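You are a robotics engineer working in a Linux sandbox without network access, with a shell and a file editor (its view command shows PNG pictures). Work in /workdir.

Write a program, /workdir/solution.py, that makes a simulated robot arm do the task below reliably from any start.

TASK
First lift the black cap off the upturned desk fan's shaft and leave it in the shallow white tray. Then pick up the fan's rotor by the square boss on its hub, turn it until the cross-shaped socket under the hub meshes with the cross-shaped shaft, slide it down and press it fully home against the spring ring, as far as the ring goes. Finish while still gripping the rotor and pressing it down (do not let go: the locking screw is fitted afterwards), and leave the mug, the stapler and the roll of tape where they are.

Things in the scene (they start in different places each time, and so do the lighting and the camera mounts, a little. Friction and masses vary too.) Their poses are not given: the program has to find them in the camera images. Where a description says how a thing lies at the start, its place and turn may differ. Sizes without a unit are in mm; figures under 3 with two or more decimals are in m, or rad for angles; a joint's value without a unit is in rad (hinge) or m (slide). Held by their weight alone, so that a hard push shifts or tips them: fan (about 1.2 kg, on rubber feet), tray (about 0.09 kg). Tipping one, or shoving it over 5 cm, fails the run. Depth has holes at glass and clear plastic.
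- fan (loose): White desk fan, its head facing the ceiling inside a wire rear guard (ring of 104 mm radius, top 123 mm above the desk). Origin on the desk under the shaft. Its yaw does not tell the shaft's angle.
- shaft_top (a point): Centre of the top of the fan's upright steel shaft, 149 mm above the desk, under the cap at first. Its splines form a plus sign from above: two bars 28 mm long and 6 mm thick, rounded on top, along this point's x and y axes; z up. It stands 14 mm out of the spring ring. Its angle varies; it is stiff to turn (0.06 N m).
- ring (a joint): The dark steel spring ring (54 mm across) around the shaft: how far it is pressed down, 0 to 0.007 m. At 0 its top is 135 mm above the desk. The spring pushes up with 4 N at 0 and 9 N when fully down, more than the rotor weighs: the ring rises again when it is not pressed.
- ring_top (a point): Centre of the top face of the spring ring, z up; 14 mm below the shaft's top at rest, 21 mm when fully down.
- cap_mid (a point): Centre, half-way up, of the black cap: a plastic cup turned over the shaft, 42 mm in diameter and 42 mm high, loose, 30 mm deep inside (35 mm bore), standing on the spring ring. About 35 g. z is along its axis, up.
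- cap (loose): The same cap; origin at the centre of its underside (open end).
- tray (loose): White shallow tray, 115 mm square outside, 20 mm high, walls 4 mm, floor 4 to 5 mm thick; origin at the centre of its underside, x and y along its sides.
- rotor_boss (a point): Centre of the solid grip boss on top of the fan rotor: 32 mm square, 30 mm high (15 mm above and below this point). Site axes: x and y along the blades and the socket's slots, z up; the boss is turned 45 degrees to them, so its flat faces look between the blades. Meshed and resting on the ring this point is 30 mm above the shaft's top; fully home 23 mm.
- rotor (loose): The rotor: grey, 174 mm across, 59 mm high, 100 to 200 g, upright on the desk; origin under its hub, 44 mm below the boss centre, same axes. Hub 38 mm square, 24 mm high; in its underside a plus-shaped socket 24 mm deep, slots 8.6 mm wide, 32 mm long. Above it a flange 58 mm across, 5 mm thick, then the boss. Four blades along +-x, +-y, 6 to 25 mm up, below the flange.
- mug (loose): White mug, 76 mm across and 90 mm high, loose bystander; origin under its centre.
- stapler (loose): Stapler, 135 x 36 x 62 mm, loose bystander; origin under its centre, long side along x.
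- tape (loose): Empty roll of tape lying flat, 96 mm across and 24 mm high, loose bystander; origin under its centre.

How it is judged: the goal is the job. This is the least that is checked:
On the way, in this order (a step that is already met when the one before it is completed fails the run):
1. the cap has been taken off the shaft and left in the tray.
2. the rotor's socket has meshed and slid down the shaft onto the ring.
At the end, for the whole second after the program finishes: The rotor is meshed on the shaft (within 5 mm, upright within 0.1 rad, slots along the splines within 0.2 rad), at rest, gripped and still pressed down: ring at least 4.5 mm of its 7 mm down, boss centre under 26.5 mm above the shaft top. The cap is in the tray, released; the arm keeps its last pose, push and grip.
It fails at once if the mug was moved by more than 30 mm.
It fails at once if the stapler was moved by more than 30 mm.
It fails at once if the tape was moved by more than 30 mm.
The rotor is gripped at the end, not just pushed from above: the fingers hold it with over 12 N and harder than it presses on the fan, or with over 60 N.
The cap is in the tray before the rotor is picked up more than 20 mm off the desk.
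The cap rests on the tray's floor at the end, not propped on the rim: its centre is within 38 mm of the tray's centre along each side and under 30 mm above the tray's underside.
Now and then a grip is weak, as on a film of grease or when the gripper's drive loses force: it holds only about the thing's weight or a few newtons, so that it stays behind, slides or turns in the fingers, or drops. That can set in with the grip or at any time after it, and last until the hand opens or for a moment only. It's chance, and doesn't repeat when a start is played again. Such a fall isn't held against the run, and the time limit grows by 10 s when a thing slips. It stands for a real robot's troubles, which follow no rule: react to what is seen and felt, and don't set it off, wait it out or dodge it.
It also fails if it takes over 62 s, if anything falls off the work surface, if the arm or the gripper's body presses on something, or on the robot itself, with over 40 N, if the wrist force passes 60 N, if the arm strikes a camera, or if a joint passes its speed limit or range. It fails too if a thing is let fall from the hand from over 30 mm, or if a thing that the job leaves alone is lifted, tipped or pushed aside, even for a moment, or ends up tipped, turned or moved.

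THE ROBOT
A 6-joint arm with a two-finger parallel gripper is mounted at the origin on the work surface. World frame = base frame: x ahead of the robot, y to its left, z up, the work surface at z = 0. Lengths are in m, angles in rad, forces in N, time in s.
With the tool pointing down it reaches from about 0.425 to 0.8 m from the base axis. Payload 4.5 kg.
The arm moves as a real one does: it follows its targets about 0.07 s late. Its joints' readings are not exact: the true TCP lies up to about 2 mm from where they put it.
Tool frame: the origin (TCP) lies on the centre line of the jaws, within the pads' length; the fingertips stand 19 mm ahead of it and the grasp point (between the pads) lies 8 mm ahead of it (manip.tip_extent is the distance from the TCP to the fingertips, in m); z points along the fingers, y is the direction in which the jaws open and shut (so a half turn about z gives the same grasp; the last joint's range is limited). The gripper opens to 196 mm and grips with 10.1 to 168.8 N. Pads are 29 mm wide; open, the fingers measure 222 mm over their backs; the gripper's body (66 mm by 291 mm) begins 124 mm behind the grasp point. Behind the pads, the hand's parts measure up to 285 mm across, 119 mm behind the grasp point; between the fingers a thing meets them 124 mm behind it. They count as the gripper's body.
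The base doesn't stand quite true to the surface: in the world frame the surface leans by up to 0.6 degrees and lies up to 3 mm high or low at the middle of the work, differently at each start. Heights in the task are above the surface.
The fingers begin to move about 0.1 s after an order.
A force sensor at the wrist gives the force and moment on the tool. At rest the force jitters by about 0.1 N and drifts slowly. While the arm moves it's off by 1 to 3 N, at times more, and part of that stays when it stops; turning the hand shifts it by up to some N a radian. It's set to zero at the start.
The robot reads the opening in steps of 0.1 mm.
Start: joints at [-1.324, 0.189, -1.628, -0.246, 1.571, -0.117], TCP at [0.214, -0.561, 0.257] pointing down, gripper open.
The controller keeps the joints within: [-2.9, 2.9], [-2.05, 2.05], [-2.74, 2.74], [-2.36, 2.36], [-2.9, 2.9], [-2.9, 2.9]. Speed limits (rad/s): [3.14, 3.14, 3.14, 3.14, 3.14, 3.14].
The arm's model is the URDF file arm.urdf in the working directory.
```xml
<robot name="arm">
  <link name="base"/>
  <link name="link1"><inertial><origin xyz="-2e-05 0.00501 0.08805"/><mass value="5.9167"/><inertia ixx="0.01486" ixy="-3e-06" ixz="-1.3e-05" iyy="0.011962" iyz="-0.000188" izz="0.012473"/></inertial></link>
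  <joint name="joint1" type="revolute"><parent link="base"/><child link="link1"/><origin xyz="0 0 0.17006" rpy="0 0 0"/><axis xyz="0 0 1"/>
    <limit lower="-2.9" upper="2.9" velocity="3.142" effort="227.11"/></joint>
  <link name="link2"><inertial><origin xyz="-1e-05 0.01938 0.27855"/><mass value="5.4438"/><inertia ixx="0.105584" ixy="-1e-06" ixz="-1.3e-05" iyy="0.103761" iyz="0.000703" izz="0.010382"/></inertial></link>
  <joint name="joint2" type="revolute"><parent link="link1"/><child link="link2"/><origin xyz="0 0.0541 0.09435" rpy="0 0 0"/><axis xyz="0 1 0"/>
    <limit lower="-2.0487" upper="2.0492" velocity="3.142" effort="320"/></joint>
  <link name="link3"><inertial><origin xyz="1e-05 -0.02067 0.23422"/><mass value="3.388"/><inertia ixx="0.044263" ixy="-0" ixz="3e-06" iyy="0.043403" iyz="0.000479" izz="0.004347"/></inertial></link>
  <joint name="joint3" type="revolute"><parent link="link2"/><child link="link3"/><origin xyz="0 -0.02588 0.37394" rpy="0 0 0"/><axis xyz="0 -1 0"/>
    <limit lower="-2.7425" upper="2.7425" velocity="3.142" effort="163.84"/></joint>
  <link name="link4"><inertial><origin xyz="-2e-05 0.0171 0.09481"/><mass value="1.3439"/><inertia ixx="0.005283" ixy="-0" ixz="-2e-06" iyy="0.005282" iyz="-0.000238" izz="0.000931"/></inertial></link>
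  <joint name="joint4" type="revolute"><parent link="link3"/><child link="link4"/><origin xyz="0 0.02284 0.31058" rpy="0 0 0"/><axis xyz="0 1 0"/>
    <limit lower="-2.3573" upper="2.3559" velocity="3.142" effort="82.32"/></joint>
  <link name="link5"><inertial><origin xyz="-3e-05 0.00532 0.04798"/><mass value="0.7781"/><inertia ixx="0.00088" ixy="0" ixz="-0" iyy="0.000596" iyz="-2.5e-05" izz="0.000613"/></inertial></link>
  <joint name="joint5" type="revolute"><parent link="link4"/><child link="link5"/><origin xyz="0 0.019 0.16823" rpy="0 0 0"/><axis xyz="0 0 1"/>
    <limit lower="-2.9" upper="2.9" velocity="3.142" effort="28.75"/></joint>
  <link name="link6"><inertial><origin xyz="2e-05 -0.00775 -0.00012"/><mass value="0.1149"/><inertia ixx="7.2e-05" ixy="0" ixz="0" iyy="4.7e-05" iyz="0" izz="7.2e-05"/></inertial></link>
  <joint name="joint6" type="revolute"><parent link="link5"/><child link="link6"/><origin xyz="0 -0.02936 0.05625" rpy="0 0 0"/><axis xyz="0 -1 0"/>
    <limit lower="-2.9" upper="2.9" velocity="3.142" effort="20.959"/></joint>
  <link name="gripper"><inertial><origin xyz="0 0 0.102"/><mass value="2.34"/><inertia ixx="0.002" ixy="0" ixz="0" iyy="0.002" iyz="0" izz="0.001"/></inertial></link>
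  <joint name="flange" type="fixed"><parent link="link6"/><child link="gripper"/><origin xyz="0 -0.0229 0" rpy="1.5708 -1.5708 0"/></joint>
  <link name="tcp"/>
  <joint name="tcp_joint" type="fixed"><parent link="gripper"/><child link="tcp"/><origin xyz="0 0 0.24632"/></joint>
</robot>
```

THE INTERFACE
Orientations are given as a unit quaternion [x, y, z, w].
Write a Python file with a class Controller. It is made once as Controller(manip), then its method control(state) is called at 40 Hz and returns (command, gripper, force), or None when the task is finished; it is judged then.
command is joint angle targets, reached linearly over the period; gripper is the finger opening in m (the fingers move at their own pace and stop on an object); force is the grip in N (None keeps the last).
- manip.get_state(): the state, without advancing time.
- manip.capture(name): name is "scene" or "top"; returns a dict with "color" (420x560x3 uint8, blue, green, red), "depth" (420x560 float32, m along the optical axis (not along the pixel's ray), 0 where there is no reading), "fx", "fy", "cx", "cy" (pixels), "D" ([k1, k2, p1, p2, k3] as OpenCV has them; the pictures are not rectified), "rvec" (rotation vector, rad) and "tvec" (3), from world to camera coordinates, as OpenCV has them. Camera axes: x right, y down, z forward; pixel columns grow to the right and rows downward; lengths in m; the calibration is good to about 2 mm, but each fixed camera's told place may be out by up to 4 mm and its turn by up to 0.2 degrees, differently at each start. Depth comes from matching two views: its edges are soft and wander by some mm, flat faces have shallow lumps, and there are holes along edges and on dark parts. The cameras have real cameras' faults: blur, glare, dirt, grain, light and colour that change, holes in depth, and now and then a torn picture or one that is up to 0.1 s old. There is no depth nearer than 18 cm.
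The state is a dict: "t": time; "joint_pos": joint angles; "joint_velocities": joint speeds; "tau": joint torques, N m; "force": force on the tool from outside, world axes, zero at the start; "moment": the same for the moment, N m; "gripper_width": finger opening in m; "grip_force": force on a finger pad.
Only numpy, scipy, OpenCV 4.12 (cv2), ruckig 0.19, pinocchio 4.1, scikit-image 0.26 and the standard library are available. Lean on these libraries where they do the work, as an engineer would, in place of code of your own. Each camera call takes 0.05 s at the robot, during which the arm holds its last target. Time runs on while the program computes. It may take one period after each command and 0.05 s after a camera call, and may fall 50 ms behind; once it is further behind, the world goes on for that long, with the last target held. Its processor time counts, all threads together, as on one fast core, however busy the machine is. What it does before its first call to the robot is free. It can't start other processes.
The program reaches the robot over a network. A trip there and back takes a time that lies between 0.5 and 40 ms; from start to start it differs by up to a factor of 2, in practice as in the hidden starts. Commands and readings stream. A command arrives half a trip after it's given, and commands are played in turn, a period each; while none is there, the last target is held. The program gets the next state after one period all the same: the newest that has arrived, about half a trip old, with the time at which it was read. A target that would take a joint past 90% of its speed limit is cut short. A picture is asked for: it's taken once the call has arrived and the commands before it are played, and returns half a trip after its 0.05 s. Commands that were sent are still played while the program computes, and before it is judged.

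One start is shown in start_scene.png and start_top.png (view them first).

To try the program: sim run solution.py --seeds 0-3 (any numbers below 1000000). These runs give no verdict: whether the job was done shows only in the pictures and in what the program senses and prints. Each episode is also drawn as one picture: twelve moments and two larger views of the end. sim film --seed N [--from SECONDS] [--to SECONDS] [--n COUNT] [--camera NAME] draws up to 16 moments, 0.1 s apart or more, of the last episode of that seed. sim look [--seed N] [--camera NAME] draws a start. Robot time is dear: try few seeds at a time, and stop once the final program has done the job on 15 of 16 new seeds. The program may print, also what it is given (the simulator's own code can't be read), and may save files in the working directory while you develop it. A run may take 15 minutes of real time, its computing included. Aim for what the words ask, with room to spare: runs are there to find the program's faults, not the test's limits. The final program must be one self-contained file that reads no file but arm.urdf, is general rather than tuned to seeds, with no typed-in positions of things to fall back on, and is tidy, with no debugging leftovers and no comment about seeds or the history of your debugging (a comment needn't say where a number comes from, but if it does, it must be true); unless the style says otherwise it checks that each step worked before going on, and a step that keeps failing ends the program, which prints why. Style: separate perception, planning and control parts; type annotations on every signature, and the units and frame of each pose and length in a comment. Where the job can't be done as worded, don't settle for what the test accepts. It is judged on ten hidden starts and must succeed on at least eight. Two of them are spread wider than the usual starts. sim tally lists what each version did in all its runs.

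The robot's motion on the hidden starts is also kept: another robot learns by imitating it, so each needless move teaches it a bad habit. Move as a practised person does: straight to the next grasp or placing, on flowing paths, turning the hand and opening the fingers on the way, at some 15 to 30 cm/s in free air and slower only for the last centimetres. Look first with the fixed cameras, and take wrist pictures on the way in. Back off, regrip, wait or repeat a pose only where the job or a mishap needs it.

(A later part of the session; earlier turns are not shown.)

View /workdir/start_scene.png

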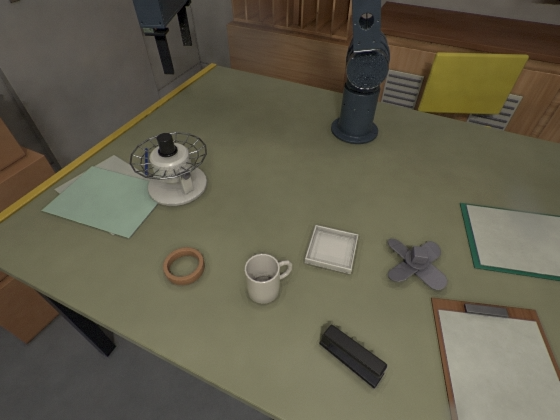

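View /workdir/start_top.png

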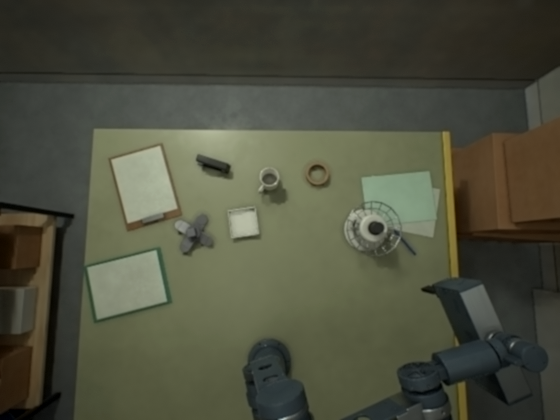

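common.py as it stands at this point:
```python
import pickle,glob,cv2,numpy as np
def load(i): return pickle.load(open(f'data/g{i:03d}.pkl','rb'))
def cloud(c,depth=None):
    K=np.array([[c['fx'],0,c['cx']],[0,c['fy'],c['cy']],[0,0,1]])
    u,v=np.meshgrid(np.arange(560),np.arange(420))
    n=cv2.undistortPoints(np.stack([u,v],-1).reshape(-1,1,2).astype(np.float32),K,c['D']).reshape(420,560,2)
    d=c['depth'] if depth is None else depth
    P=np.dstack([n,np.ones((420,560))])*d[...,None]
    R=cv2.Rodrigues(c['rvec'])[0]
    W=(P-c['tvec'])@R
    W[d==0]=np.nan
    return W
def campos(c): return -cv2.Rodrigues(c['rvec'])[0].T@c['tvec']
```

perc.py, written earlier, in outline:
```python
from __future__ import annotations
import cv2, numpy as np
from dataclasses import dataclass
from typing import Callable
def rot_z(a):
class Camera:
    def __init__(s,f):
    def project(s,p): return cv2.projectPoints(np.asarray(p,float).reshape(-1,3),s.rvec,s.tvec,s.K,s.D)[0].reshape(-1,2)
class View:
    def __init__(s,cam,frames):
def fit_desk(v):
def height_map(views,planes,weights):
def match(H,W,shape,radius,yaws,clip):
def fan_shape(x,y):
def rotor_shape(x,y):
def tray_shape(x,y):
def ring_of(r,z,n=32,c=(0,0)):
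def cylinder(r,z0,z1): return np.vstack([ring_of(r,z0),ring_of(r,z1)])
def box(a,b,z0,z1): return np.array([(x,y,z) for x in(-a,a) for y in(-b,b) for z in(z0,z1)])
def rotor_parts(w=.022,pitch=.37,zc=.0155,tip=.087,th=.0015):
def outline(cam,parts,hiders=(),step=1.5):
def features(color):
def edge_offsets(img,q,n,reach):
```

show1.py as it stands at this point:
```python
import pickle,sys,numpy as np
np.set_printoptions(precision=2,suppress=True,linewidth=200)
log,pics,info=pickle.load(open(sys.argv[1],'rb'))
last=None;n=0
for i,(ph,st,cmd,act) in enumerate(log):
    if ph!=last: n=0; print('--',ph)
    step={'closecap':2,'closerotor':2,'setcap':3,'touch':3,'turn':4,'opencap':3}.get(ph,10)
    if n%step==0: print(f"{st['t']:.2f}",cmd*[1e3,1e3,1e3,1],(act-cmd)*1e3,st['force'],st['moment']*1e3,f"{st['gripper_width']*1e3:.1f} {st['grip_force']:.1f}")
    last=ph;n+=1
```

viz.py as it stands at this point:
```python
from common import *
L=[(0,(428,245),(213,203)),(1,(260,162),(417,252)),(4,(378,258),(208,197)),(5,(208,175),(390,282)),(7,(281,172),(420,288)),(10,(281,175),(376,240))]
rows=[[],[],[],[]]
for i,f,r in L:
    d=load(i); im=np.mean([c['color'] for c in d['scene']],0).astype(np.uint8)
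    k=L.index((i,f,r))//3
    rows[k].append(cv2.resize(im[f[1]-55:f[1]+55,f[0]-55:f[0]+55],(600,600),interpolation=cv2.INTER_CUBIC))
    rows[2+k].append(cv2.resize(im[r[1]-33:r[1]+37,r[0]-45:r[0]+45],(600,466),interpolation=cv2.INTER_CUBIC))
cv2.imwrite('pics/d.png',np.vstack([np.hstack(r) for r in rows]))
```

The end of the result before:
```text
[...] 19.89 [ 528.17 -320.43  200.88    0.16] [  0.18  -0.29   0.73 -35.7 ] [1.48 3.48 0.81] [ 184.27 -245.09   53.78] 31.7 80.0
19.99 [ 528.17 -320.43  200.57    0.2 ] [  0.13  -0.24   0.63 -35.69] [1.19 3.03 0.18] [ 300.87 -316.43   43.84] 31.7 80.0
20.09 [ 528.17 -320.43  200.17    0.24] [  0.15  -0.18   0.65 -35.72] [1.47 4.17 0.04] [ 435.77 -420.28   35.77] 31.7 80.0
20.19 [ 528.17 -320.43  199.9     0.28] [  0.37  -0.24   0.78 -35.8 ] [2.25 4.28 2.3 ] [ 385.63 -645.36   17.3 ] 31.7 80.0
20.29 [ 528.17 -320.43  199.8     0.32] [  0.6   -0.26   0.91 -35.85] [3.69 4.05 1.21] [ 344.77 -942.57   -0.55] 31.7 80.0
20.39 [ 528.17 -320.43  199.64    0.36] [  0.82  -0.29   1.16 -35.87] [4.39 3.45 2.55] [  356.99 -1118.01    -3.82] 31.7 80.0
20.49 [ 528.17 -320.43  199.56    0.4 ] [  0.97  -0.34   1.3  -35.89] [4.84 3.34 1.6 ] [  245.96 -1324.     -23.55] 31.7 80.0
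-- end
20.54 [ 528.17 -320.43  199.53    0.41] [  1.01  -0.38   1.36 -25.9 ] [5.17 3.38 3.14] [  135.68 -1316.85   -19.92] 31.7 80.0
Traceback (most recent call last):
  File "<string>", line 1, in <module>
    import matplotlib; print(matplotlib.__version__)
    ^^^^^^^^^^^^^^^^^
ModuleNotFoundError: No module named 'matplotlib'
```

```bash
cd /workdir; cat > t4.py <<'E'
from common import *; from perc import *; import sys
rows=[]
for f in sys.argv[1:]:
    log,pics,info=pickle.load(open(f,'rb')); r=[]
    for key,R,k in((('shaft','scene'),20,0),(('shaft','top'),14,1),(('hover','scene'),50,0),(('hover','top'),36,1)):
        fr,_=pics[key]; v=View(Camera(fr[0]),fr); c=np.round(v.camera.project(info['fans'][k][:3]+[0,0,.14])[0]).astype(int)
        r.append(cv2.resize(v.color[c[1]-R:c[1]+R,c[0]-R:c[0]+R].astype(np.uint8),(400,400),interpolation=cv2.INTER_CUBIC))
        z=v.points[...,2]-info['fans'][k][2]; im=cv2.applyColorMap(np.clip((z-.115)/(.04 if R<30 else .08)*255,0,255).astype(np.uint8),cv2.COLORMAP_TURBO); im[~v.valid]=255
        r[-1]=np.vstack([r[-1],cv2.resize(im[c[1]-R:c[1]+R,c[0]-R:c[0]+R],(400,400),interpolation=cv2.INTER_NEAREST)])
    rows.append(np.hstack(r))
cv2.imwrite('pics/d.png',np.vstack(rows))
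E
python t4.py logs/r000.pkl logs/r001.pkl; python show1.py logs/r001.pkl | sed -n '/-- align/,$p'
```

View /workdir/pics/d.png

```text
-- align
16.68 [504.93 319.16 223.47  -1.63] [ 0.08 -0.03  0.1  -0.08] [ 0.86 -0.04 -1.57] [25.   -0.73  0.25] 31.7 79.9
16.93 [503.67 319.65 219.84  -1.63] [ 0.47 -0.2   1.41  0.01] [ 1.59 -0.67 -1.96] [  9.11 -19.03  -1.34] 31.7 79.9
-- touch
17.12 [503.54 319.7  219.27  -1.63] [-0.1  -0.03  0.05  0.05] [ 1.03 -0.3  -1.22] [12.05 -2.58  3.27] 31.7 79.9
17.20 [503.54 319.7  218.71  -1.63] [-0.01  0.01  0.65  0.03] [ 1.06 -0.59 -1.09] [10.8   7.88 -1.74] 31.7 79.9
17.27 [503.54 319.7  218.16  -1.63] [0.06 0.04 0.83 0.04] [ 1.24 -0.41 -1.45] [ 18.14 -22.84  -8.42] 31.7 79.9
17.35 [503.54 319.7  217.54  -1.63] [0.01 0.02 0.82 0.04] [ 1.04 -0.61 -1.93] [ 9.47 -6.03 -1.4 ] 31.7 79.9
17.43 [503.54 319.7  216.89  -1.63] [-0.    0.02  0.85  0.04] [ 0.78 -0.63 -2.01] [ 2.59 -8.31  4.61] 31.7 79.9
17.50 [503.54 319.7  216.21  -1.63] [-0.01  0.01  0.86  0.04] [ 0.76 -0.86 -1.88] [ -4.62   5.94 -10.1 ] 31.7 79.9
17.57 [503.54 319.7  215.5   -1.63] [-0.01  0.01  0.9   0.04] [ 0.52 -0.51 -2.48] [ 3.23  4.42 -3.35] 31.7 79.9
17.65 [503.54 319.7  214.75  -1.63] [-0.01  0.01  0.96  0.04] [ 0.73 -0.51 -2.59] [-3.81  6.83 -9.61] 31.7 79.9
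17.73 [503.54 319.7  214.03  -1.63] [-0.01  0.01  0.93  0.03] [ 0.16 -0.29 -2.22] [17.55  3.5   2.63] 31.7 79.9
17.80 [503.54 319.7  213.33  -1.63] [-0.01  0.01  0.89  0.03] [ 0.77 -0.1  -1.57] [27.69  3.58  3.9 ] 31.7 79.9
17.88 [503.54 319.7  212.67  -1.63] [-0.01  0.01  0.84  0.04] [ 0.88  0.07 -2.24] [25.63  2.93  4.68] 31.7 79.9
17.95 [503.54 319.7  211.99  -1.63] [-0.01  0.01  0.86  0.04] [ 0.83  0.36 -1.47] [14.63 -0.82  4.49] 31.7 79.9
18.02 [503.54 319.7  211.39  -1.63] [-0.01  0.01  0.79  0.04] [ 0.99 -0.3  -1.65] [ 22.04 -16.6    8.99] 31.7 79.9
18.10 [503.54 319.7  210.79  -1.63] [-0.01  0.01  0.76  0.04] [ 0.95 -0.4  -1.57] [  9.92 -17.29  -1.09] 31.7 79.9
18.18 [503.54 319.7  210.16  -1.63] [-0.01  0.01  0.79  0.04] [ 1.24 -0.33 -2.09] [ 20.51 -19.28   6.36] 31.7 79.9
-- turn
18.25 [503.54 319.7  209.62  -1.62] [ 0.14  0.09  0.96 -9.96] [-0.25 -0.92  1.56] [-73.99 247.88  -7.88] 31.7 79.9
18.35 [503.54 319.7  209.73  -1.58] [  0.49   0.27   0.79 -37.76] [ 0.22 -0.34  4.69] [ 51.74 364.51 -28.97] 31.7 79.9
18.45 [503.54 319.7  210.16  -1.54] [  0.55   0.3    0.39 -39.91] [-0.15  0.26  4.55] [172.96 183.69 -13.43] 31.7 79.9
18.55 [503.54 319.7  210.56  -1.5 ] [  0.56   0.3    0.   -40.14] [-0.1   0.64  5.26] [188.76 133.9  -13.54] 31.7 79.9
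18.65 [503.54 319.7  210.9   -1.46] [  0.46   0.25  -0.3  -40.15] [0.28 1.02 2.69] [203.01   2.73  -4.15] 31.7 79.9
18.75 [503.54 319.7  211.    -1.42] [  0.36   0.2   -0.39 -40.15] [ 0.37 -0.01  3.68] [146.25  47.42  -8.31] 31.7 79.9
18.85 [503.54 319.7  211.21  -1.38] [  0.32   0.18  -0.59 -40.15] [0.22 0.86 2.7 ] [121.91  14.2   -6.39] 31.7 79.9
18.95 [503.54 319.7  211.26  -1.34] [  0.27   0.15  -0.62 -40.15] [0.75 0.68 2.27] [106.95   9.94  -4.54] 31.7 79.9
19.05 [503.54 319.7  211.23  -1.3 ] [  0.25   0.14  -0.6  -40.15] [ 0.4  -0.25  2.84] [96.29 14.94 -8.06] 31.7 79.9
19.15 [503.54 319.7  211.29  -1.26] [  0.25   0.14  -0.66 -40.15] [-0.15 -0.28  3.03] [ 95.69  19.73 -12.1 ] 31.7 79.9
19.25 [503.54 319.7  211.45  -1.22] [  0.24   0.14  -0.8  -40.15] [-0.91  0.51  2.69] [115.23  -9.45  -0.16] 31.7 79.9
19.35 [503.54 319.7  211.39  -1.18] [  0.19   0.11  -0.74 -40.15] [-0.27 -0.28  1.  ] [71.68 20.29 -2.33] 31.7 79.9
19.45 [503.54 319.7  211.14  -1.14] [  0.19   0.11  -0.51 -40.15] [-0.59  0.88  2.37] [71.18  3.31 -7.72] 31.7 79.9
19.55 [503.54 319.7  211.08  -1.1 ] [  0.19   0.11  -0.44 -40.15] [0.01 0.3  1.62] [84.92  1.1  -7.73] 31.7 79.9
19.65 [503.54 319.7  210.94  -1.06] [  0.19   0.11  -0.31 -40.14] [-0.3   1.09  2.29] [74.82 14.23 -0.86] 31.7 79.9
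19.75 [503.54 319.7  210.79  -1.02] [  0.18   0.11  -0.16 -40.14] [-1.07  0.08  1.77] [69.83 14.08 -6.87] 31.7 79.9
19.85 [503.54 319.7  210.53  -0.98] [  0.21   0.12   0.1  -40.14] [-1.11 -0.27  0.16] [57.97 28.16  4.32] 31.7 79.9
19.95 [503.54 319.7  210.2   -0.94] [  0.27   0.15   0.39 -40.14] [-1.06 -0.53  1.75] [55.13 47.53  4.41] 31.7 79.9
20.05 [503.54 319.7  210.01  -0.9 ] [  0.33   0.18   0.52 -40.14] [-1.01  0.    0.84] [92.1  28.41  2.72] 31.7 79.9
20.15 [503.54 319.7  209.75  -0.86] [  0.35   0.18   0.7  -40.14] [-0.65 -0.42  2.02] [72.15 40.02  4.02] 31.7 79.9
20.25 [503.54 319.7  209.61  -0.82] [  0.33   0.18   0.72 -40.13] [-1.52 -0.08  1.12] [ 25.45 106.51  -0.97] 31.7 79.9
20.35 [503.54 319.7  209.35  -0.78] [  0.28   0.16   0.73 -40.11] [-1.96 -0.18  1.28] [ 12.35 192.58   6.21] 31.7 79.9
20.45 [503.54 319.7  209.1   -0.74] [  0.19   0.12   0.61 -40.09] [-1.98  0.5   0.36] [ 25.03 219.77  19.22] 31.7 79.9
20.55 [503.54 319.7  208.64  -0.7 ] [  0.11   0.08   0.65 -40.08] [-1.9  -0.18  0.37] [ 43.09 220.15  21.25] 31.7 79.9
20.65 [503.42 319.71 208.19  -0.66] [  0.21   0.06   0.63 -40.07] [-1.6  -0.17 -0.44] [ 83.44 254.06  25.34] 31.7 79.9
20.75 [503.15 319.75 207.43  -0.62] [  0.31  -0.07   0.78 -40.21] [-2.33  0.48 -1.68] [196.26   8.01  18.91] 31.7 79.9
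20.85 [502.83 319.76 206.69  -0.58] [  0.39  -0.09   0.73 -40.34] [-1.41 -0.49 -0.07] [23.13 -1.23 19.72] 31.7 79.9
20.95 [502.58 319.74 205.86  -0.56] [  0.33  -0.1    0.77 -20.36] [-1.82 -0.35 -1.53] [  54.96 -141.25   30.73] 31.7 79.9
21.05 [502.32 319.74 205.05  -0.56] [ 0.36 -0.09  0.79 -2.52] [-0.98  0.14 -1.46] [  91.66 -311.65   36.82] 31.7 79.9
21.15 [502.18 319.77 204.29  -0.56] [ 0.39 -0.06  0.91 -0.86] [ 0.38  0.49 -1.14] [ 139.91 -592.23   33.19] 31.7 79.9
21.25 [502.12 319.82 203.6   -0.56] [ 0.38 -0.02  0.96 -0.51] [ 1.22  0.49 -0.85] [ 200.46 -828.99   50.63] 31.7 79.9
21.35 [502.12 319.91 202.68  -0.56] [ 0.34 -0.04  1.22 -0.34] [ 1.21  0.6  -0.57] [ 233.34 -970.87   64.92] 31.7 79.9
21.45 [502.15 320.02 201.68  -0.56] [ 0.28 -0.05  1.3  -0.17] [ 1.86  0.92 -0.87] [  273.24 -1120.69    72.05] 31.7 79.9
21.55 [502.22 320.15 200.68  -0.56] [ 0.21 -0.08  1.24 -0.01] [ 1.5   1.46 -1.  ] [  278.82 -1221.61    72.63] 31.7 79.9
21.65 [502.31 320.28 199.68  -0.56] [ 0.1  -0.1   1.17  0.16] [ 2.22  1.46 -1.18] [  276.54 -1239.57    82.91] 31.7 79.9
21.75 [502.41 320.39 198.68  -0.56] [ 0.02 -0.1   1.08  0.33] [ 2.18  1.75 -1.23] [  294.21 -1194.23    69.32] 31.7 79.9
21.85 [502.53 320.53 197.68  -0.56] [-0.08 -0.14  0.99  0.47] [ 2.53  0.83 -0.35] [  261.11 -1121.55    69.1 ] 31.7 79.9
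21.95 [502.6  320.61 196.68  -0.56] [-0.13 -0.13  0.88  0.59] [ 1.44  0.48 -0.76] [ 102.11 -979.61   73.89] 31.7 79.9
22.05 [502.56 320.64 195.68  -0.56] [ 0.02 -0.09  1.    0.52] [-1.4  -1.48  3.17] [-429.81 -166.87   43.91] 31.7 79.9
22.15 [502.3  320.48 194.68  -0.56] [0.28 0.08 1.16 0.29] [-1.34 -1.4   2.85] [-426.4  -204.48   60.58] 31.7 79.9
22.25 [502.08 320.36 193.68  -0.56] [0.44 0.17 1.38 0.22] [-0.94 -1.16  3.81] [-252.01 -431.21   61.32] 31.7 79.9
22.35 [501.93 320.3  192.68  -0.56] [0.54 0.21 1.57 0.18] [0.22 0.02 4.29] [ -67.7  -712.1    68.59] 31.7 79.9
22.45 [501.88 320.33 191.68  -0.56] [0.56 0.16 1.67 0.09] [1.01 0.23 5.33] [  53.44 -905.22   67.04] 31.7 79.9
22.55 [501.86 320.35 190.68  -0.56] [0.59 0.15 1.72 0.02] [ 0.55 -0.42  5.44] [   2.93 -793.93   73.87] 31.7 79.9
22.65 [501.76 320.32 189.68  -0.56] [0.68 0.19 1.78 0.02] [ 0.06 -0.9   6.6 ] [-127.96 -715.3    66.52] 31.7 79.9
22.75 [501.68 320.22 188.68  -0.56] [0.75 0.3  1.91 0.03] [ 0.56 -0.91  7.06] [-205.74 -728.86   74.61] 31.7 79.9
22.85 [501.62 320.15 187.68  -0.56] [0.79 0.36 2.06 0.03] [ 0.81 -0.53  7.78] [-188.81 -713.12   79.31] 31.7 79.9
-- end
22.93 [501.5  320.08 187.41  -0.56] [1.13 0.49 2.24 0.02] [-5.63 -3.73 18.79] [-1250.58  1194.21    32.57] 31.7 79.9
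```

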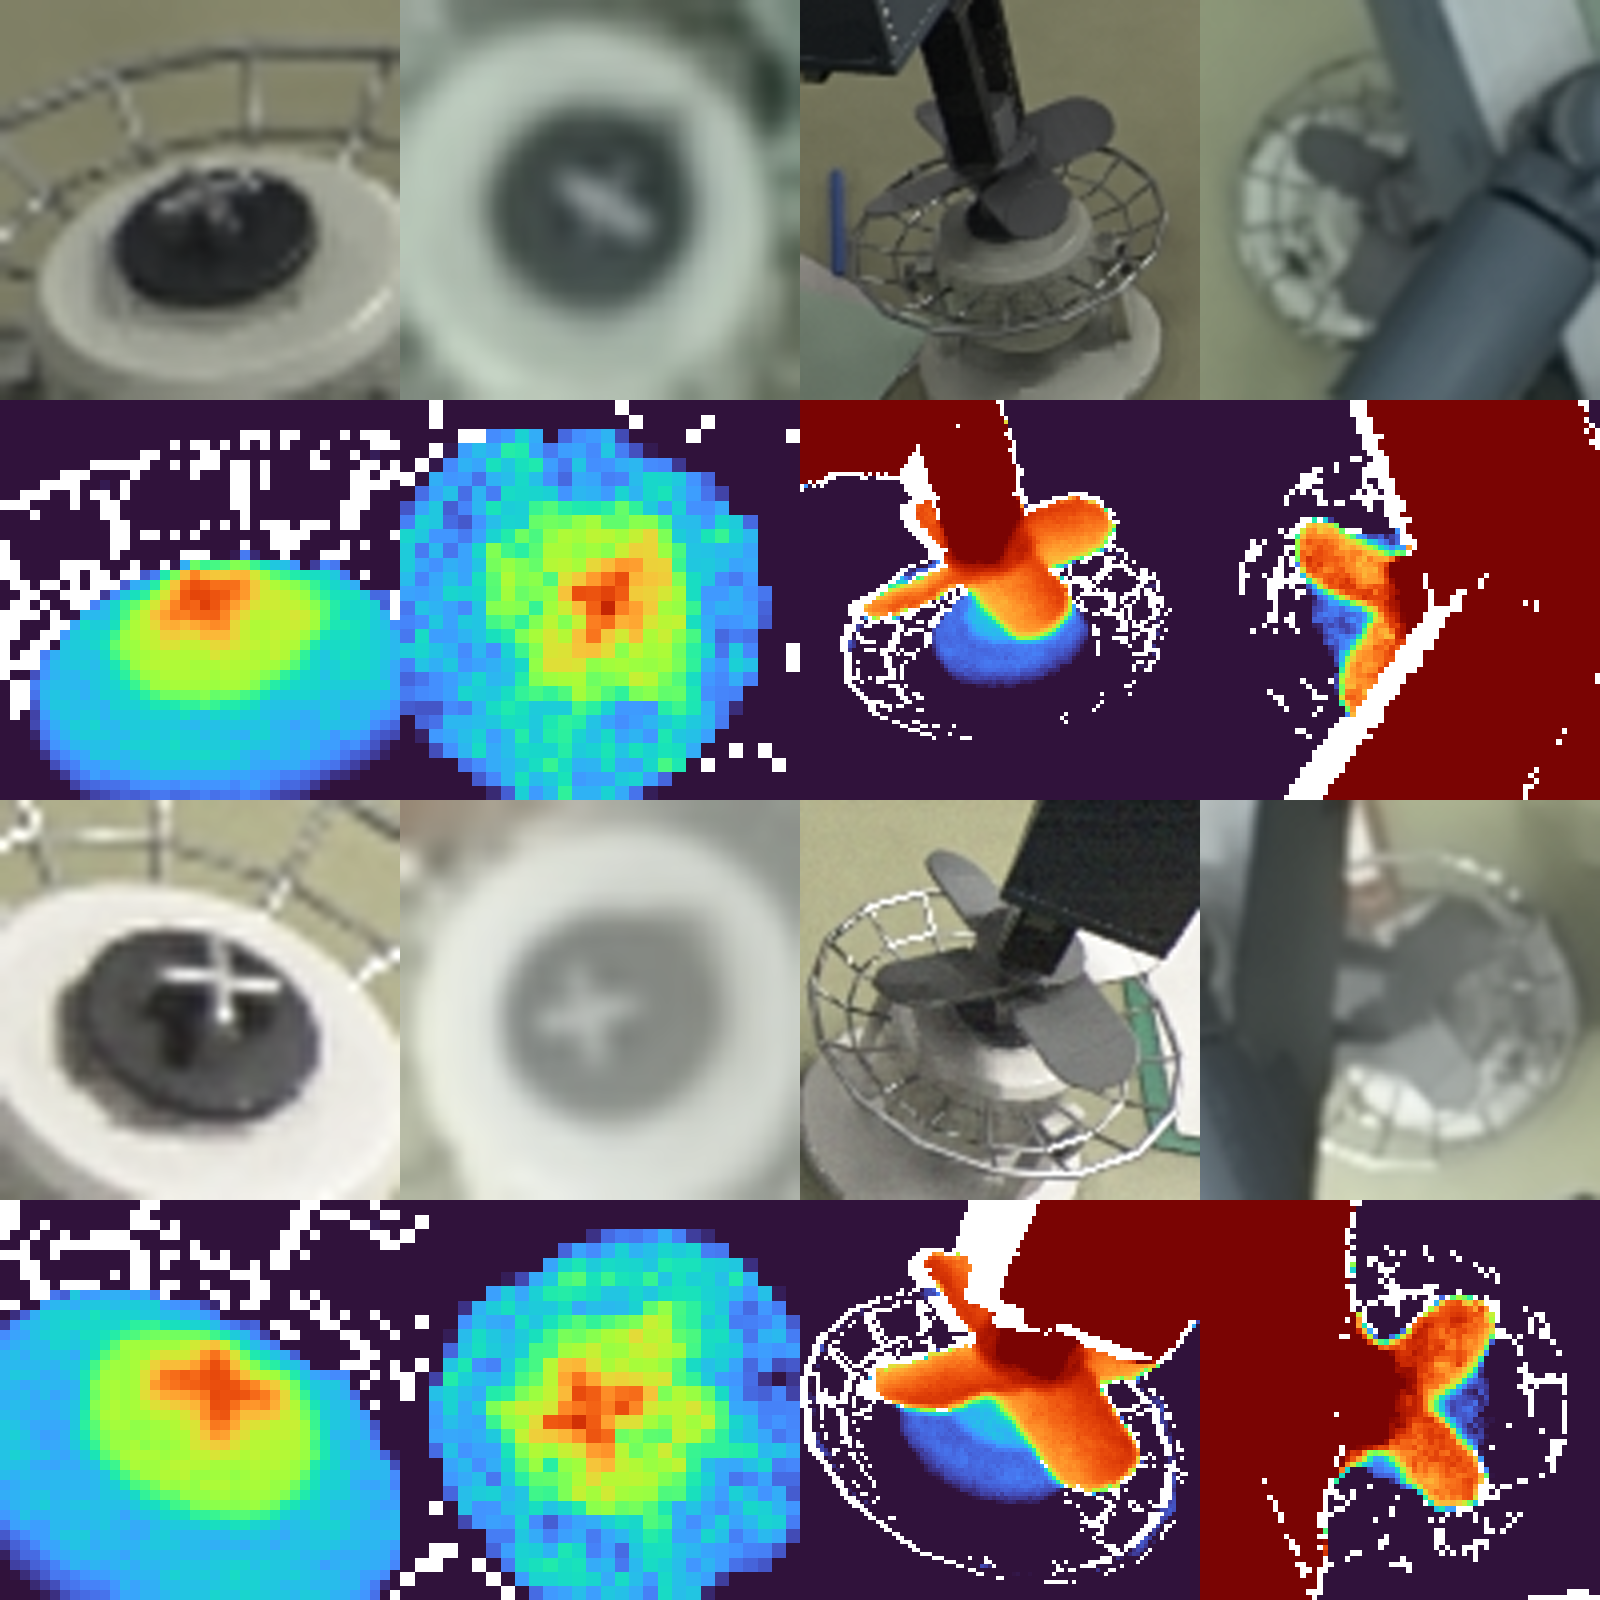

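```bash
cd /workdir; cat > p1.py <<'E'
"""Take the cap off a desk fan's shaft, leave it in the tray, then fit the rotor and press it home.

Units are m, rad, N and s. Positions are in the world (base) frame unless a comment says otherwise;
a "height" is measured above the desk. The file has three parts:
  perception  finds the things in the two fixed cameras by fitting shapes to edges and depth;
  planning    chooses the hand's turn and smooth, clear, timed paths;
  control     plays the paths, feels for contact, checks each step and recovers from slips.
"""
from __future__ import annotations

from collections import deque
from dataclasses import dataclass, field
from itertools import product
from typing import Any, Callable, Generator, Optional, Sequence

import cv2
import numpy as np
import pinocchio as pin
from scipy import ndimage
from scipy.spatial import cKDTree

cv2.setNumThreads(1)

Array = np.ndarray
Command = tuple[Array, float, float]  # joint targets (rad), finger opening (m), grip (N)
Steps = Generator[Command, None, Any]  # a piece of the job: one command per control period

UP = np.array([0.0, 0.0, 1.0])
QUARTER = np.pi / 2

# Sizes of the things (m). Heights on the fan are above the desk, on the rotor above its underside.
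SHAFT_TOP, SHAFT_REACH, SPLINE_HALF = 0.149, 0.014, 0.003
RING_TOP, RING_RADIUS, RING_TRAVEL = 0.135, 0.027, 0.007
HOUSING_TOP, HOUSING_RADIUS = 0.125, 0.053
GUARD_TOP, GUARD_RADIUS = 0.123, 0.107
CAP_HEIGHT, CAP_RADIUS = 0.042, 0.021
TRAY_HALF, TRAY_RIM, TRAY_FLOOR = 0.0575, 0.020, 0.005
HUB_TOP, HUB_HALF, FLANGE_TOP, FLANGE_RADIUS = 0.024, 0.019, 0.029, 0.029
BOSS_TOP, BOSS_HALF, ROTOR_RADIUS = 0.059, 0.016, 0.087
BLADE_HALF, BLADE_MID, BLADE_THICK = 0.0225, 0.016, 0.003
BLADE_PITCH = 0.35  # rad


class Failure(Exception):
    """A step cannot be done; the message says why."""


def turn(yaw: float) -> Array:
    """Rotation matrix for a turn about z."""
    return pin.exp3(yaw * UP)


def wrap(angle: float, period: float) -> float:
    """The equivalent of the angle that is nearest to zero."""
    return (angle + period / 2) % period - period / 2


def yaw_of(pose: pin.SE3) -> float:
    """Heading of the pose's x axis."""
    return float(np.arctan2(pose.rotation[1, 0], pose.rotation[0, 0]))


def lean_of(axis: Array) -> Array:
    """The x and y of the rotation vector that takes the vertical onto a unit axis."""
    cross = np.cross(UP, axis)[:2]
    return cross * np.arctan2(np.linalg.norm(cross), axis[2]) / max(np.linalg.norm(cross), 1e-9)


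def placed(pose: pin.SE3, points: Array) -> Array:
    """Points (N x 3) given in the pose's frame, in the world."""
    return points @ pose.rotation.T + pose.translation


# ======================================================================================
# Perception
# ======================================================================================

MAP_CELL = 0.004  # m, side of a cell of the height map
MAP_CORNER = np.array([0.15, -0.70])  # m, world x and y of cell (0, 0)
MAP_SIZE = (205, 350)  # cells along x and y
MAP_XY = MAP_CORNER + MAP_CELL * np.moveaxis(np.indices(MAP_SIZE), 0, -1)
MAP_CEILING = 0.21  # m, height above which a point belongs to the robot
GOOD_FIT = 0.45  # least share of a shape's outline that must lie on edges in the picture


class Camera:
    """A fixed camera's geometry, as told with its pictures."""

    def __init__(self, frame: dict[str, Any]) -> None:
        self.matrix = np.array([[frame["fx"], 0, frame["cx"]], [0, frame["fy"], frame["cy"]], [0, 0, 1]])
        self.lens, self.rvec, self.tvec = (np.asarray(frame[key], float) for key in ("D", "rvec", "tvec"))
        self.rotation = cv2.Rodrigues(self.rvec)[0]  # world to camera
        self.position = -self.rotation.T @ self.tvec  # m, world
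        x, y = cv2.initInverseRectificationMap(
            self.matrix, self.lens, None, np.eye(3), frame["depth"].shape[::-1], cv2.CV_32FC1)
        # Each pixel's ray in world axes, per m of depth.
        self.rays = np.dstack([x, y, np.ones_like(x)]) @ self.rotation.astype(np.float32)

    def project(self, points: Array) -> Array:
        """Pixels (column, row) of world points."""
        points = np.asarray(points, float).reshape(-1, 3)
        return cv2.projectPoints(points, self.rvec, self.tvec, self.matrix, self.lens)[0].reshape(-1, 2)

    def depth_of(self, points: Array) -> Array:
        """Distances (m) of world points along the optical axis."""
        return points @ self.rotation[2] + self.tvec[2]


class View:
    """Several pictures of a still scene from one camera, merged to lower the noise."""

    def __init__(self, camera: Camera, frames: Sequence[dict[str, Any]]) -> None:
        self.camera = camera
        self.colour = np.mean([frame["color"] for frame in frames], axis=0, dtype=np.float32)
        depths = np.stack([frame["depth"] for frame in frames])
        count = (depths > 0).sum(axis=0, dtype=np.float32)
        depth = depths.sum(axis=0) / np.maximum(count, 1)
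        steady = (count > 0) & (depths.max(axis=0) - depth < 0.025)
        self.depth = np.where(steady, depth, np.float32(np.nan))  # m, NaN where there is no reading
        self.points = camera.position.astype(np.float32) + camera.rays * self.depth[..., None]  # m, world


def sample(image: Array, pixels: Array, method: int = cv2.INTER_LINEAR) -> Array:
    """The image's values at an array of (column, row) positions."""
    at = np.ascontiguousarray(pixels, np.float32).reshape(len(pixels), -1, 2)
    values = cv2.remap(image, at, None, method, borderMode=cv2.BORDER_REPLICATE)
    return values.reshape(pixels.shape[:-1] + image.shape[2:])


@dataclass
class Desk:
    """The desk's plane in the world: z = slope . (x, y) + level."""

    slope: Array  # m per m along x and y
    level: float  # m

    @staticmethod
    def seen_in(view: View) -> Desk:
        points = view.points[::3, ::3].reshape(-1, 3)
        points = points[(np.abs(points - [0.55, 0, 0]) < [0.25, 0.45, 0.03]).all(axis=1)]
        if len(points) < 200:
            raise Failure("a camera does not see the desk")
        terms = np.c_[points[:, :2], np.ones(len(points))]
        plane = np.array([0, 0, np.median(points[:, 2])])
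        for tolerance in (0.012, 0.007, 0.005, 0.004):
            near = np.abs(terms @ plane - points[:, 2]) < tolerance
            plane = np.linalg.lstsq(terms[near], points[near, 2], rcond=None)[0]
        return Desk(plane[:2], plane[2])

    @property
    def lean(self) -> Array:
        """x and y of the rotation vector that takes the vertical onto the desk's normal."""
        return np.array([self.slope[1], -self.slope[0]])

    def height(self, points: Array) -> Array:
        return points[..., 2] - points[..., :2] @ self.slope - self.level

    def pose(self, xy: Array, yaw: float = 0.0, height: float = 0.0) -> pin.SE3:
        """World pose of a thing that stands upright at the given height."""
        origin = np.r_[xy, xy @ self.slope + self.level + height]
        return pin.SE3(pin.exp3(np.r_[self.lean, 0]) @ turn(yaw), origin)


def circle(radius: float, z: float, count: int = 32) -> Array:
    angles = np.arange(count) * 2 * np.pi / count
    return np.c_[radius * np.cos(angles), radius * np.sin(angles), np.full(count, z)]


def cylinder(radius: float, bottom: float, top: float) -> Array:
    return np.vstack([circle(radius, bottom), circle(radius, top)])


def prism(half: float, bottom: float, top: float) -> Array:
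    return np.array(list(product((-half, half), (-half, half), (bottom, top))))


@dataclass
class Shape:
    """What a camera can match of a thing; m, in the thing's own frame."""

    parts: list[Array]  # corners of the convex pieces whose joint outline is seen
    spots: Array  # points on flat upper faces, where depth is compared
    normals: Array  # the faces' normals at those points
    covers: list[Array] = field(default_factory=list)  # convex pieces that only hide the outline


def rotor_shape() -> Shape:
    """The rotor; origin under its hub, x and y along the blades."""
    arc = np.linspace(-QUARTER, QUARTER, 11)
    tip = np.c_[ROTOR_RADIUS - BLADE_HALF + BLADE_HALF * np.cos(arc), BLADE_HALF * np.sin(arc)]
    rim = np.vstack([[HUB_HALF, -BLADE_HALF], tip, [HUB_HALF, BLADE_HALF]])
    blade = np.array([(x, y, z) for x, y in rim for z in (-BLADE_THICK / 2, BLADE_THICK / 2)])
    face = np.array(list(product(np.linspace(0.042, 0.072, 7), np.linspace(-0.01, 0.01, 5), [BLADE_THICK / 2])))
    mounts = [pin.SE3(turn(k * QUARTER) @ pin.exp3(np.array([BLADE_PITCH, 0, 0])), BLADE_MID * UP) for k in range(4)]
    core = [prism(HUB_HALF, 0, HUB_TOP), cylinder(FLANGE_RADIUS, HUB_TOP, FLANGE_TOP),
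            prism(BOSS_HALF, FLANGE_TOP, BOSS_TOP) @ turn(QUARTER / 2).T]
    return Shape([placed(mount, blade) for mount in mounts] + core,
                 np.vstack([placed(mount, face) for mount in mounts]),
                 np.repeat([mount.rotation[:, 2] for mount in mounts], len(face), axis=0))


def fan_shape(capped: bool) -> Shape:
    """The dark ring, with or without the cap, on the white housing; origin on the desk under the shaft."""
    ring = cylinder(RING_RADIUS, RING_TOP - 0.004, RING_TOP)
    spots = np.vstack([circle(radius, HOUSING_TOP, 40) for radius in (0.036, 0.039, 0.042)])
    normals = np.tile(UP, (len(spots), 1))
    if capped:
        return Shape([ring, cylinder(CAP_RADIUS, RING_TOP, RING_TOP + CAP_HEIGHT)], spots, normals)
    return Shape([ring], spots, normals, [cylinder(SHAFT_REACH, RING_TOP, SHAFT_TOP)])


ROTOR, CAPPED_FAN, BARE_FAN = rotor_shape(), fan_shape(True), fan_shape(False)


def outline(camera: Camera, shape: Shape, pose: pin.SE3) -> tuple[Array, Array, Callable[[Array], Array]]:
    """World points along a shape's silhouette, their outward normals in the picture, and a
    function that tells how many pixels outside each piece (rows) some pixels (columns) lie."""
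    hulls = []
    for corners in shape.parts + shape.covers:
        corners = placed(pose, corners)
        pixels = camera.project(corners).astype(np.float32)
        order = cv2.convexHull(pixels, returnPoints=False)[:, 0]
        sides = np.roll(pixels[order], -1, axis=0) - pixels[order]
        lengths = np.linalg.norm(sides, axis=1)
        normals = np.c_[sides[:, 1], -sides[:, 0]] / lengths[:, None]
        hulls.append((corners[order], normals, (normals * pixels[order]).sum(axis=1), lengths))

    def outside(pixels: Array) -> Array:
        return np.array([(pixels @ normals.T - offsets).max(axis=1) for _, normals, offsets, _ in hulls])

    points, directions, owners = [], [], []
    for index, (corners, normals, _, lengths) in enumerate(hulls[:len(shape.parts)]):
        ends = np.r_[0, np.cumsum(lengths)]
        along = np.arange(0.5, ends[-1], 1.2)
        side = np.searchsorted(ends, along) - 1
        share = ((along - ends[side]) / lengths[side])[:, None]
        points.append(corners[side] * (1 - share) + np.roll(corners, -1, axis=0)[side] * share)
        directions.append(normals[side])
        owners.append(np.full(len(side), index))
    points, directions, owners = np.vstack(points), np.vstack(directions), np.concatenate(owners)
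    gaps = outside(camera.project(points))
    gaps[owners, np.arange(len(owners))] = np.inf
    free = gaps.min(axis=0) > 1.0
    return points[free], directions[free], outside


def find_edges(colour: Array, pixels: Array, normals: Array, reach: float) -> tuple[Array, Array]:
    """Offset (pixels) along each normal to the nearest strong edge, and that edge's strength.
    Changes of hue count extra, so that a thing's edge wins over that of its shadow."""
    step = 0.25
    offsets = np.arange(-reach - 0.75, reach + 0.76, step)
    profile = np.sqrt(np.maximum(sample(colour, pixels[:, None] + normals[:, None] * offsets[:, None], cv2.INTER_CUBIC), 0))
    change = profile[:, 4:] - profile[:, :-4]
    grey = change.mean(axis=2)
    slope = np.sqrt(grey ** 2 + 12 * ((change - grey[..., None]) ** 2).sum(axis=2))
    left, middle, right = slope[:, :-2], slope[:, 1:-1], slope[:, 2:]
    offsets = offsets[3:-3]
    peaks = middle * (middle >= left) * (middle >= right)
    best = np.arange(len(pixels)), (peaks * np.exp(-0.5 * (offsets / reach) ** 2)).argmax(axis=1)
    bend = np.minimum(left[best] - 2 * middle[best] + right[best], -1e-9)
    return offsets[best[1]] + step * np.clip(0.5 * (left[best] - right[best]) / bend, -1, 1), peaks[best]


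@dataclass
class Fit:
    pose: pin.SE3  # world, as this camera's told place gives it
    quality: float  # share of the outline and of the spots that agree with the picture


def fit_shape(view: View, shape: Shape, guess: pin.SE3, lean_freedom: float = 1e-4) -> Fit:
    """Move a shape from a guess (good to about 10 mm) until its outline lies on the colour edges and
    its faces on the depth. lean_freedom (rad) is how far its lean may be expected to differ."""
    camera, pose = view.camera, guess.copy()
    stiffness = np.diag(1 / np.array([0.02, 0.02, 0.02, lean_freedom, lean_freedom, 0.2]) ** 2)
    edge_noise, depth_noise = 0.6, 0.002  # pixels; m
    quality = 0.0
    for reach in (4.5, 3.0, 2.0, 1.5, 1.5):
        points, normals, outside = outline(camera, shape, pose)
        pixels = camera.project(points)
        hidden = sample(view.depth, pixels + normals, cv2.INTER_NEAREST) < camera.depth_of(points) - 0.03
        offsets, strength = find_edges(view.colour, pixels, normals, reach)
        edge_trust = np.minimum(strength / (np.median(strength) + 1e-6), 1) * ~hidden
        # Pixels of motion along the normal per m of motion in the world.
        pull = np.stack([((camera.project(points + 1e-4 * axis) - pixels) * normals).sum(axis=1) / 1e-4
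                         for axis in np.eye(3)], axis=1)

        spots, faces = placed(pose, shape.spots), shape.normals @ pose.rotation.T
        spot_pixels = camera.project(spots)
        gaps = ((sample(view.points, spot_pixels) - spots) * faces).sum(axis=1)
        # A spot is of use well inside or outside each piece, away from the soft edges in depth.
        spot_trust = (np.abs(gaps) < 0.015) & (np.abs(outside(spot_pixels)).min(axis=0) > 1.5)
        if shape is not ROTOR:
            spot_trust &= outside(spot_pixels).min(axis=0) > 0

        pushes = np.vstack([pull / edge_noise, faces / depth_noise])
        jacobian = np.c_[pushes, np.cross(np.vstack([points, spots]) - pose.translation, pushes)]
        errors = np.r_[offsets / edge_noise, np.nan_to_num(gaps) / depth_noise]
        trust = np.r_[edge_trust, spot_trust]
        drift = np.r_[0, 0, 0, pin.log3(pose.rotation @ guess.rotation.T)]
        step = np.zeros(6)
        for scale in reach / edge_noise / np.array([1, 2, 3, 4]):
            weights = trust / (1 + ((errors - jacobian @ step) / scale) ** 2)
            step = np.linalg.solve(jacobian.T @ (jacobian * weights[:, None]) + stiffness,
                                   jacobian.T @ (weights * errors) - stiffness @ drift)
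        pose = pin.SE3(pin.exp3(step[3:]) @ pose.rotation, pose.translation + step[:3])
        agrees = (np.abs(errors - jacobian @ step) < 1.0) & (trust > 0.2)
        on_edges = agrees[:len(points)].sum() / max((~hidden).sum(), len(points) / 2, 1)
        on_faces = agrees[len(points):].sum() / (len(spots) / 4)
        quality = float(on_edges * min(on_faces, 1))
    return Fit(pose, quality)


def spline_angle(view: View, fan: pin.SE3) -> float:
    """Yaw of the shaft's cross (modulo a quarter turn): the one whose drawn depth is most like the view's."""
    column, row = np.round(view.camera.project(placed(fan, SHAFT_TOP * UP - 0.005 * UP))[0]).astype(int)
    window = np.s_[row - 14:row + 15, column - 14:column + 15]
    rays = cv2.resize(view.camera.rays[window], None, fx=2, fy=2) @ fan.rotation
    eye = fan.actInv(view.camera.position)
    levels = np.linspace(RING_TOP + 0.001, SHAFT_TOP - 0.0005, 10)
    # Where each ray crosses each level, as x + iy in the fan's frame.
    crossing = (eye[0] + 1j * eye[1]) + (rays[..., 0] + 1j * rays[..., 1]) * ((levels[:, None, None] - eye[2]) / rays[..., 2])
    crossing = crossing.astype(np.complex64)
    rounding = np.maximum(levels - (SHAFT_TOP - SPLINE_HALF), 0)[:, None, None]
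    half = np.sqrt(SPLINE_HALF ** 2 - rounding ** 2)
    seen = (view.points[window] - fan.translation) @ fan.rotation[:, 2] - RING_TOP
    near = cv2.resize(np.abs(crossing).min(axis=0), seen.shape) < SHAFT_REACH + 0.003
    used = near & (seen > -0.006) & (seen < 0.02)
    if used.sum() < 30:
        return 0.0
    rows, columns = np.nonzero(used)
    angles = np.radians(np.arange(0, 90, 3.0))
    misfit = []
    for angle in angles:
        local = crossing * np.complex64(np.exp(-1j * angle))
        u, v = np.abs(local.real), np.abs(local.imag)
        solid = (np.minimum(u, v) < half) & (np.maximum(u, v) < SHAFT_REACH - SPLINE_HALF + half)
        drawn = (solid * (levels[:, None, None] - RING_TOP)).max(axis=0)
        drawn = cv2.GaussianBlur(cv2.resize(drawn, seen.shape, interpolation=cv2.INTER_AREA), (0, 0), 0.8)
        # Gain, a small shift and a sloping background are fitted too, so only the pattern counts.
        terms = np.c_[drawn[used], np.transpose([slope[used] for slope in np.gradient(drawn)]), rows, columns, np.ones(len(rows))]
        misfit.append(np.sum((terms @ np.linalg.lstsq(terms, seen[used], rcond=None)[0] - seen[used]) ** 2))
    smooth = ndimage.gaussian_filter1d(misfit, 1.0, mode="wrap")
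    best = int(smooth.argmin())
    left, middle, right = smooth.take([best - 1, best, best + 1], mode="wrap")
    return yaw_of(fan) + angles[best] + angles[1] * 0.5 * (left - right) / (left - 2 * middle + right + 1e-15)


class HeightMap:
    """Heights (m) of whatever is on the desk, over the cells MAP_XY."""

    def __init__(self, views: Sequence[View], desks: Sequence[Desk]) -> None:
        tops = []
        for view, desk in zip(views, desks):
            points = view.points[np.isfinite(view.depth)]
            heights = desk.height(points)
            cells = np.round((points[:, :2] - MAP_CORNER) / MAP_CELL).astype(int)
            kept = (cells >= 0).all(axis=1) & (cells < MAP_SIZE).all(axis=1) & (heights > -0.02) & (heights < MAP_CEILING)
            top = np.full(np.prod(MAP_SIZE), -1.0)
            np.maximum.at(top, np.ravel_multi_index(cells[kept].T, MAP_SIZE), heights[kept])
            tops.append(top.reshape(MAP_SIZE))
        tops = np.array(tops)
        weights = (tops > -1) * np.array([3, 1])[:, None, None]  # the nearer camera is the less noisy
        self.seen = weights.any(axis=0)
        self.highest = tops.max(axis=0)
        nearest = ndimage.distance_transform_edt(~self.seen, return_distances=False, return_indices=True)
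        self.height = ((tops * weights).sum(axis=0) / np.maximum(weights.sum(axis=0), 1))[tuple(nearest)].astype(np.float32)

    def match(self, relief: Callable[[Array, Array], Array], radius: float, ceiling: float,
              ignored: Optional[Array] = None) -> tuple[Array, float, float]:
        """Best place (x, y), yaw and score (1 is perfect, 0 no better than bare desk) for a relief
        that repeats every quarter turn. Heights are cut off at the ceiling."""
        count = int(radius / MAP_CELL)
        x, y = MAP_CELL * np.mgrid[-count:count + 1, -count:count + 1]
        disc = (np.hypot(x, y) <= radius).astype(np.float32)
        height = np.minimum(self.height, ceiling)
        if ignored is not None:
            height[ignored] = 0
        spread = cv2.filter2D(height ** 2, -1, disc) - cv2.filter2D(height, -1, disc) ** 2 / disc.sum()
        best = (np.zeros(2), 0.0, -np.inf)
        for yaw in np.radians(np.arange(0, 90, 10)):
            model = relief(x * np.cos(yaw) + y * np.sin(yaw), y * np.cos(yaw) - x * np.sin(yaw))
            model = cv2.GaussianBlur(model.astype(np.float32), (0, 0), 0.8)
            model = (model - model[disc > 0].mean()) * disc
            score = (2 * cv2.filter2D(height, -1, model) - spread) / (model ** 2).sum()
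            cell = np.unravel_index(score.argmax(), MAP_SIZE)
            if score[cell] > best[2]:
                best = (MAP_XY[cell], float(yaw), float(score[cell]))
        return best


def cells_near(xy: Array, radius: float) -> Array:
    """Mask of the map's cells within a radius of a place."""
    return np.linalg.norm(MAP_XY - xy[:2], axis=2) < radius


def rotor_relief(x: Array, y: Array) -> Array:
    along, across = np.maximum(abs(x), abs(y)), np.minimum(abs(x), abs(y))
    blades = np.hypot(np.maximum(along - ROTOR_RADIUS + BLADE_HALF, 0), across) < BLADE_HALF
    return np.select([along + across < BOSS_HALF * np.sqrt(2), np.hypot(x, y) < FLANGE_RADIUS, blades],
                     [BOSS_TOP, FLANGE_TOP, BLADE_MID])


def tray_relief(x: Array, y: Array) -> Array:
    """The tray as depth shows it, with the thin rim blurred wider and lower."""
    reach = np.maximum(abs(x), abs(y))
    return np.select([reach < TRAY_HALF - 0.007, reach < TRAY_HALF + 0.001], [TRAY_FLOOR, 0.8 * TRAY_RIM])

E
cat > t5.py <<'E'
from common import *; from p1 import *; import sys,time
np.set_printoptions(precision=1,suppress=True,linewidth=200)
for f in sys.argv[1:]:
    log,pics,info=pickle.load(open(f,'rb'))
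    V={k:View(Camera(fr[0]),fr) for k,(fr,_) in pics.items()}
    desk=Desk.seen_in(V['start','scene'])
    t=time.time();a=fit_shape(V['start','scene'],CAPPED_FAN,desk.pose(info['fans'][0][:2]))
    b=fit_shape(V['shaft','scene'],BARE_FAN,a.pose); t1=time.time()
    ang=spline_angle(V['shaft','scene'],b.pose); t2=time.time()
    r0=fit_shape(V['start','scene'],ROTOR,desk.pose(info['rotors'][0][:2],info['rotors'][0][3]))
    h=info['held']; r=fit_shape(V['hover','scene'],ROTOR,pin.SE3(turn(h[3]),h[:3]),.01)
    print(t1-t,t2-t1,time.time()-t2)
    for x in(a,b,r0,r): print(x.pose.translation*1e3,desk.height(x.pose.translation)*1e3,np.degrees(pin.log3(x.pose.rotation)),x.quality)
    hand=pics['hover','scene'][1]
    print('target',1e3*(hand[:3]+placed(b.pose,SHAFT_TOP*UP)-r.pose.translation),'hand yaw',wrap(ang-np.pi/4,QUARTER),wrap(hand[3]+ang-yaw_of(r.pose),QUARTER))
E
python t5.py logs/r00[01].pkl
```

```text
0.031687259674072266 0.0349123477935791 0.05436515808105469
[ 532.  -319.5   -4.4] 0.9706413532641325 [0.1 0.5 7. ] 0.8333333333333334
[ 532.1 -318.6   -4.2] 1.1966364415610253 [0.1 0.5 5.6] 1.0
[412.7 257.   -4.2] -0.6633197752229572 [ 0.3  0.4 61.3] 0.8930817610062893
[ 529.7 -322.   153.6] 159.01021811161542 [ 0.7  0.2 61.5] 0.8321678321678322
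target [ 534.  -315.7  203.1] hand yaw 0.1983355766127245 0.19613254256530954
0.027775287628173828 0.017026662826538086 0.049252986907958984
[501.1 319.8   8.8] 0.2931164669254579 [ 0.5  0.2 -1.5] 0.8888888888888888
[500.8 319.5   8.9] 0.35401860163879195 [ 0.5  0.2 -1.5] 0.8936170212765957
[ 544.9 -252.1    2.9] -0.6826628949868143 [ 0.5  0.  41.2] 0.9548872180451128
[502.3 317.9 170.1] 161.63016269361728 [ 0.3 -0.1 41.6] 0.8819875776397516
target [504.  319.4 211.3] hand yaw -0.5741922656278907 -0.5776721964277471
```

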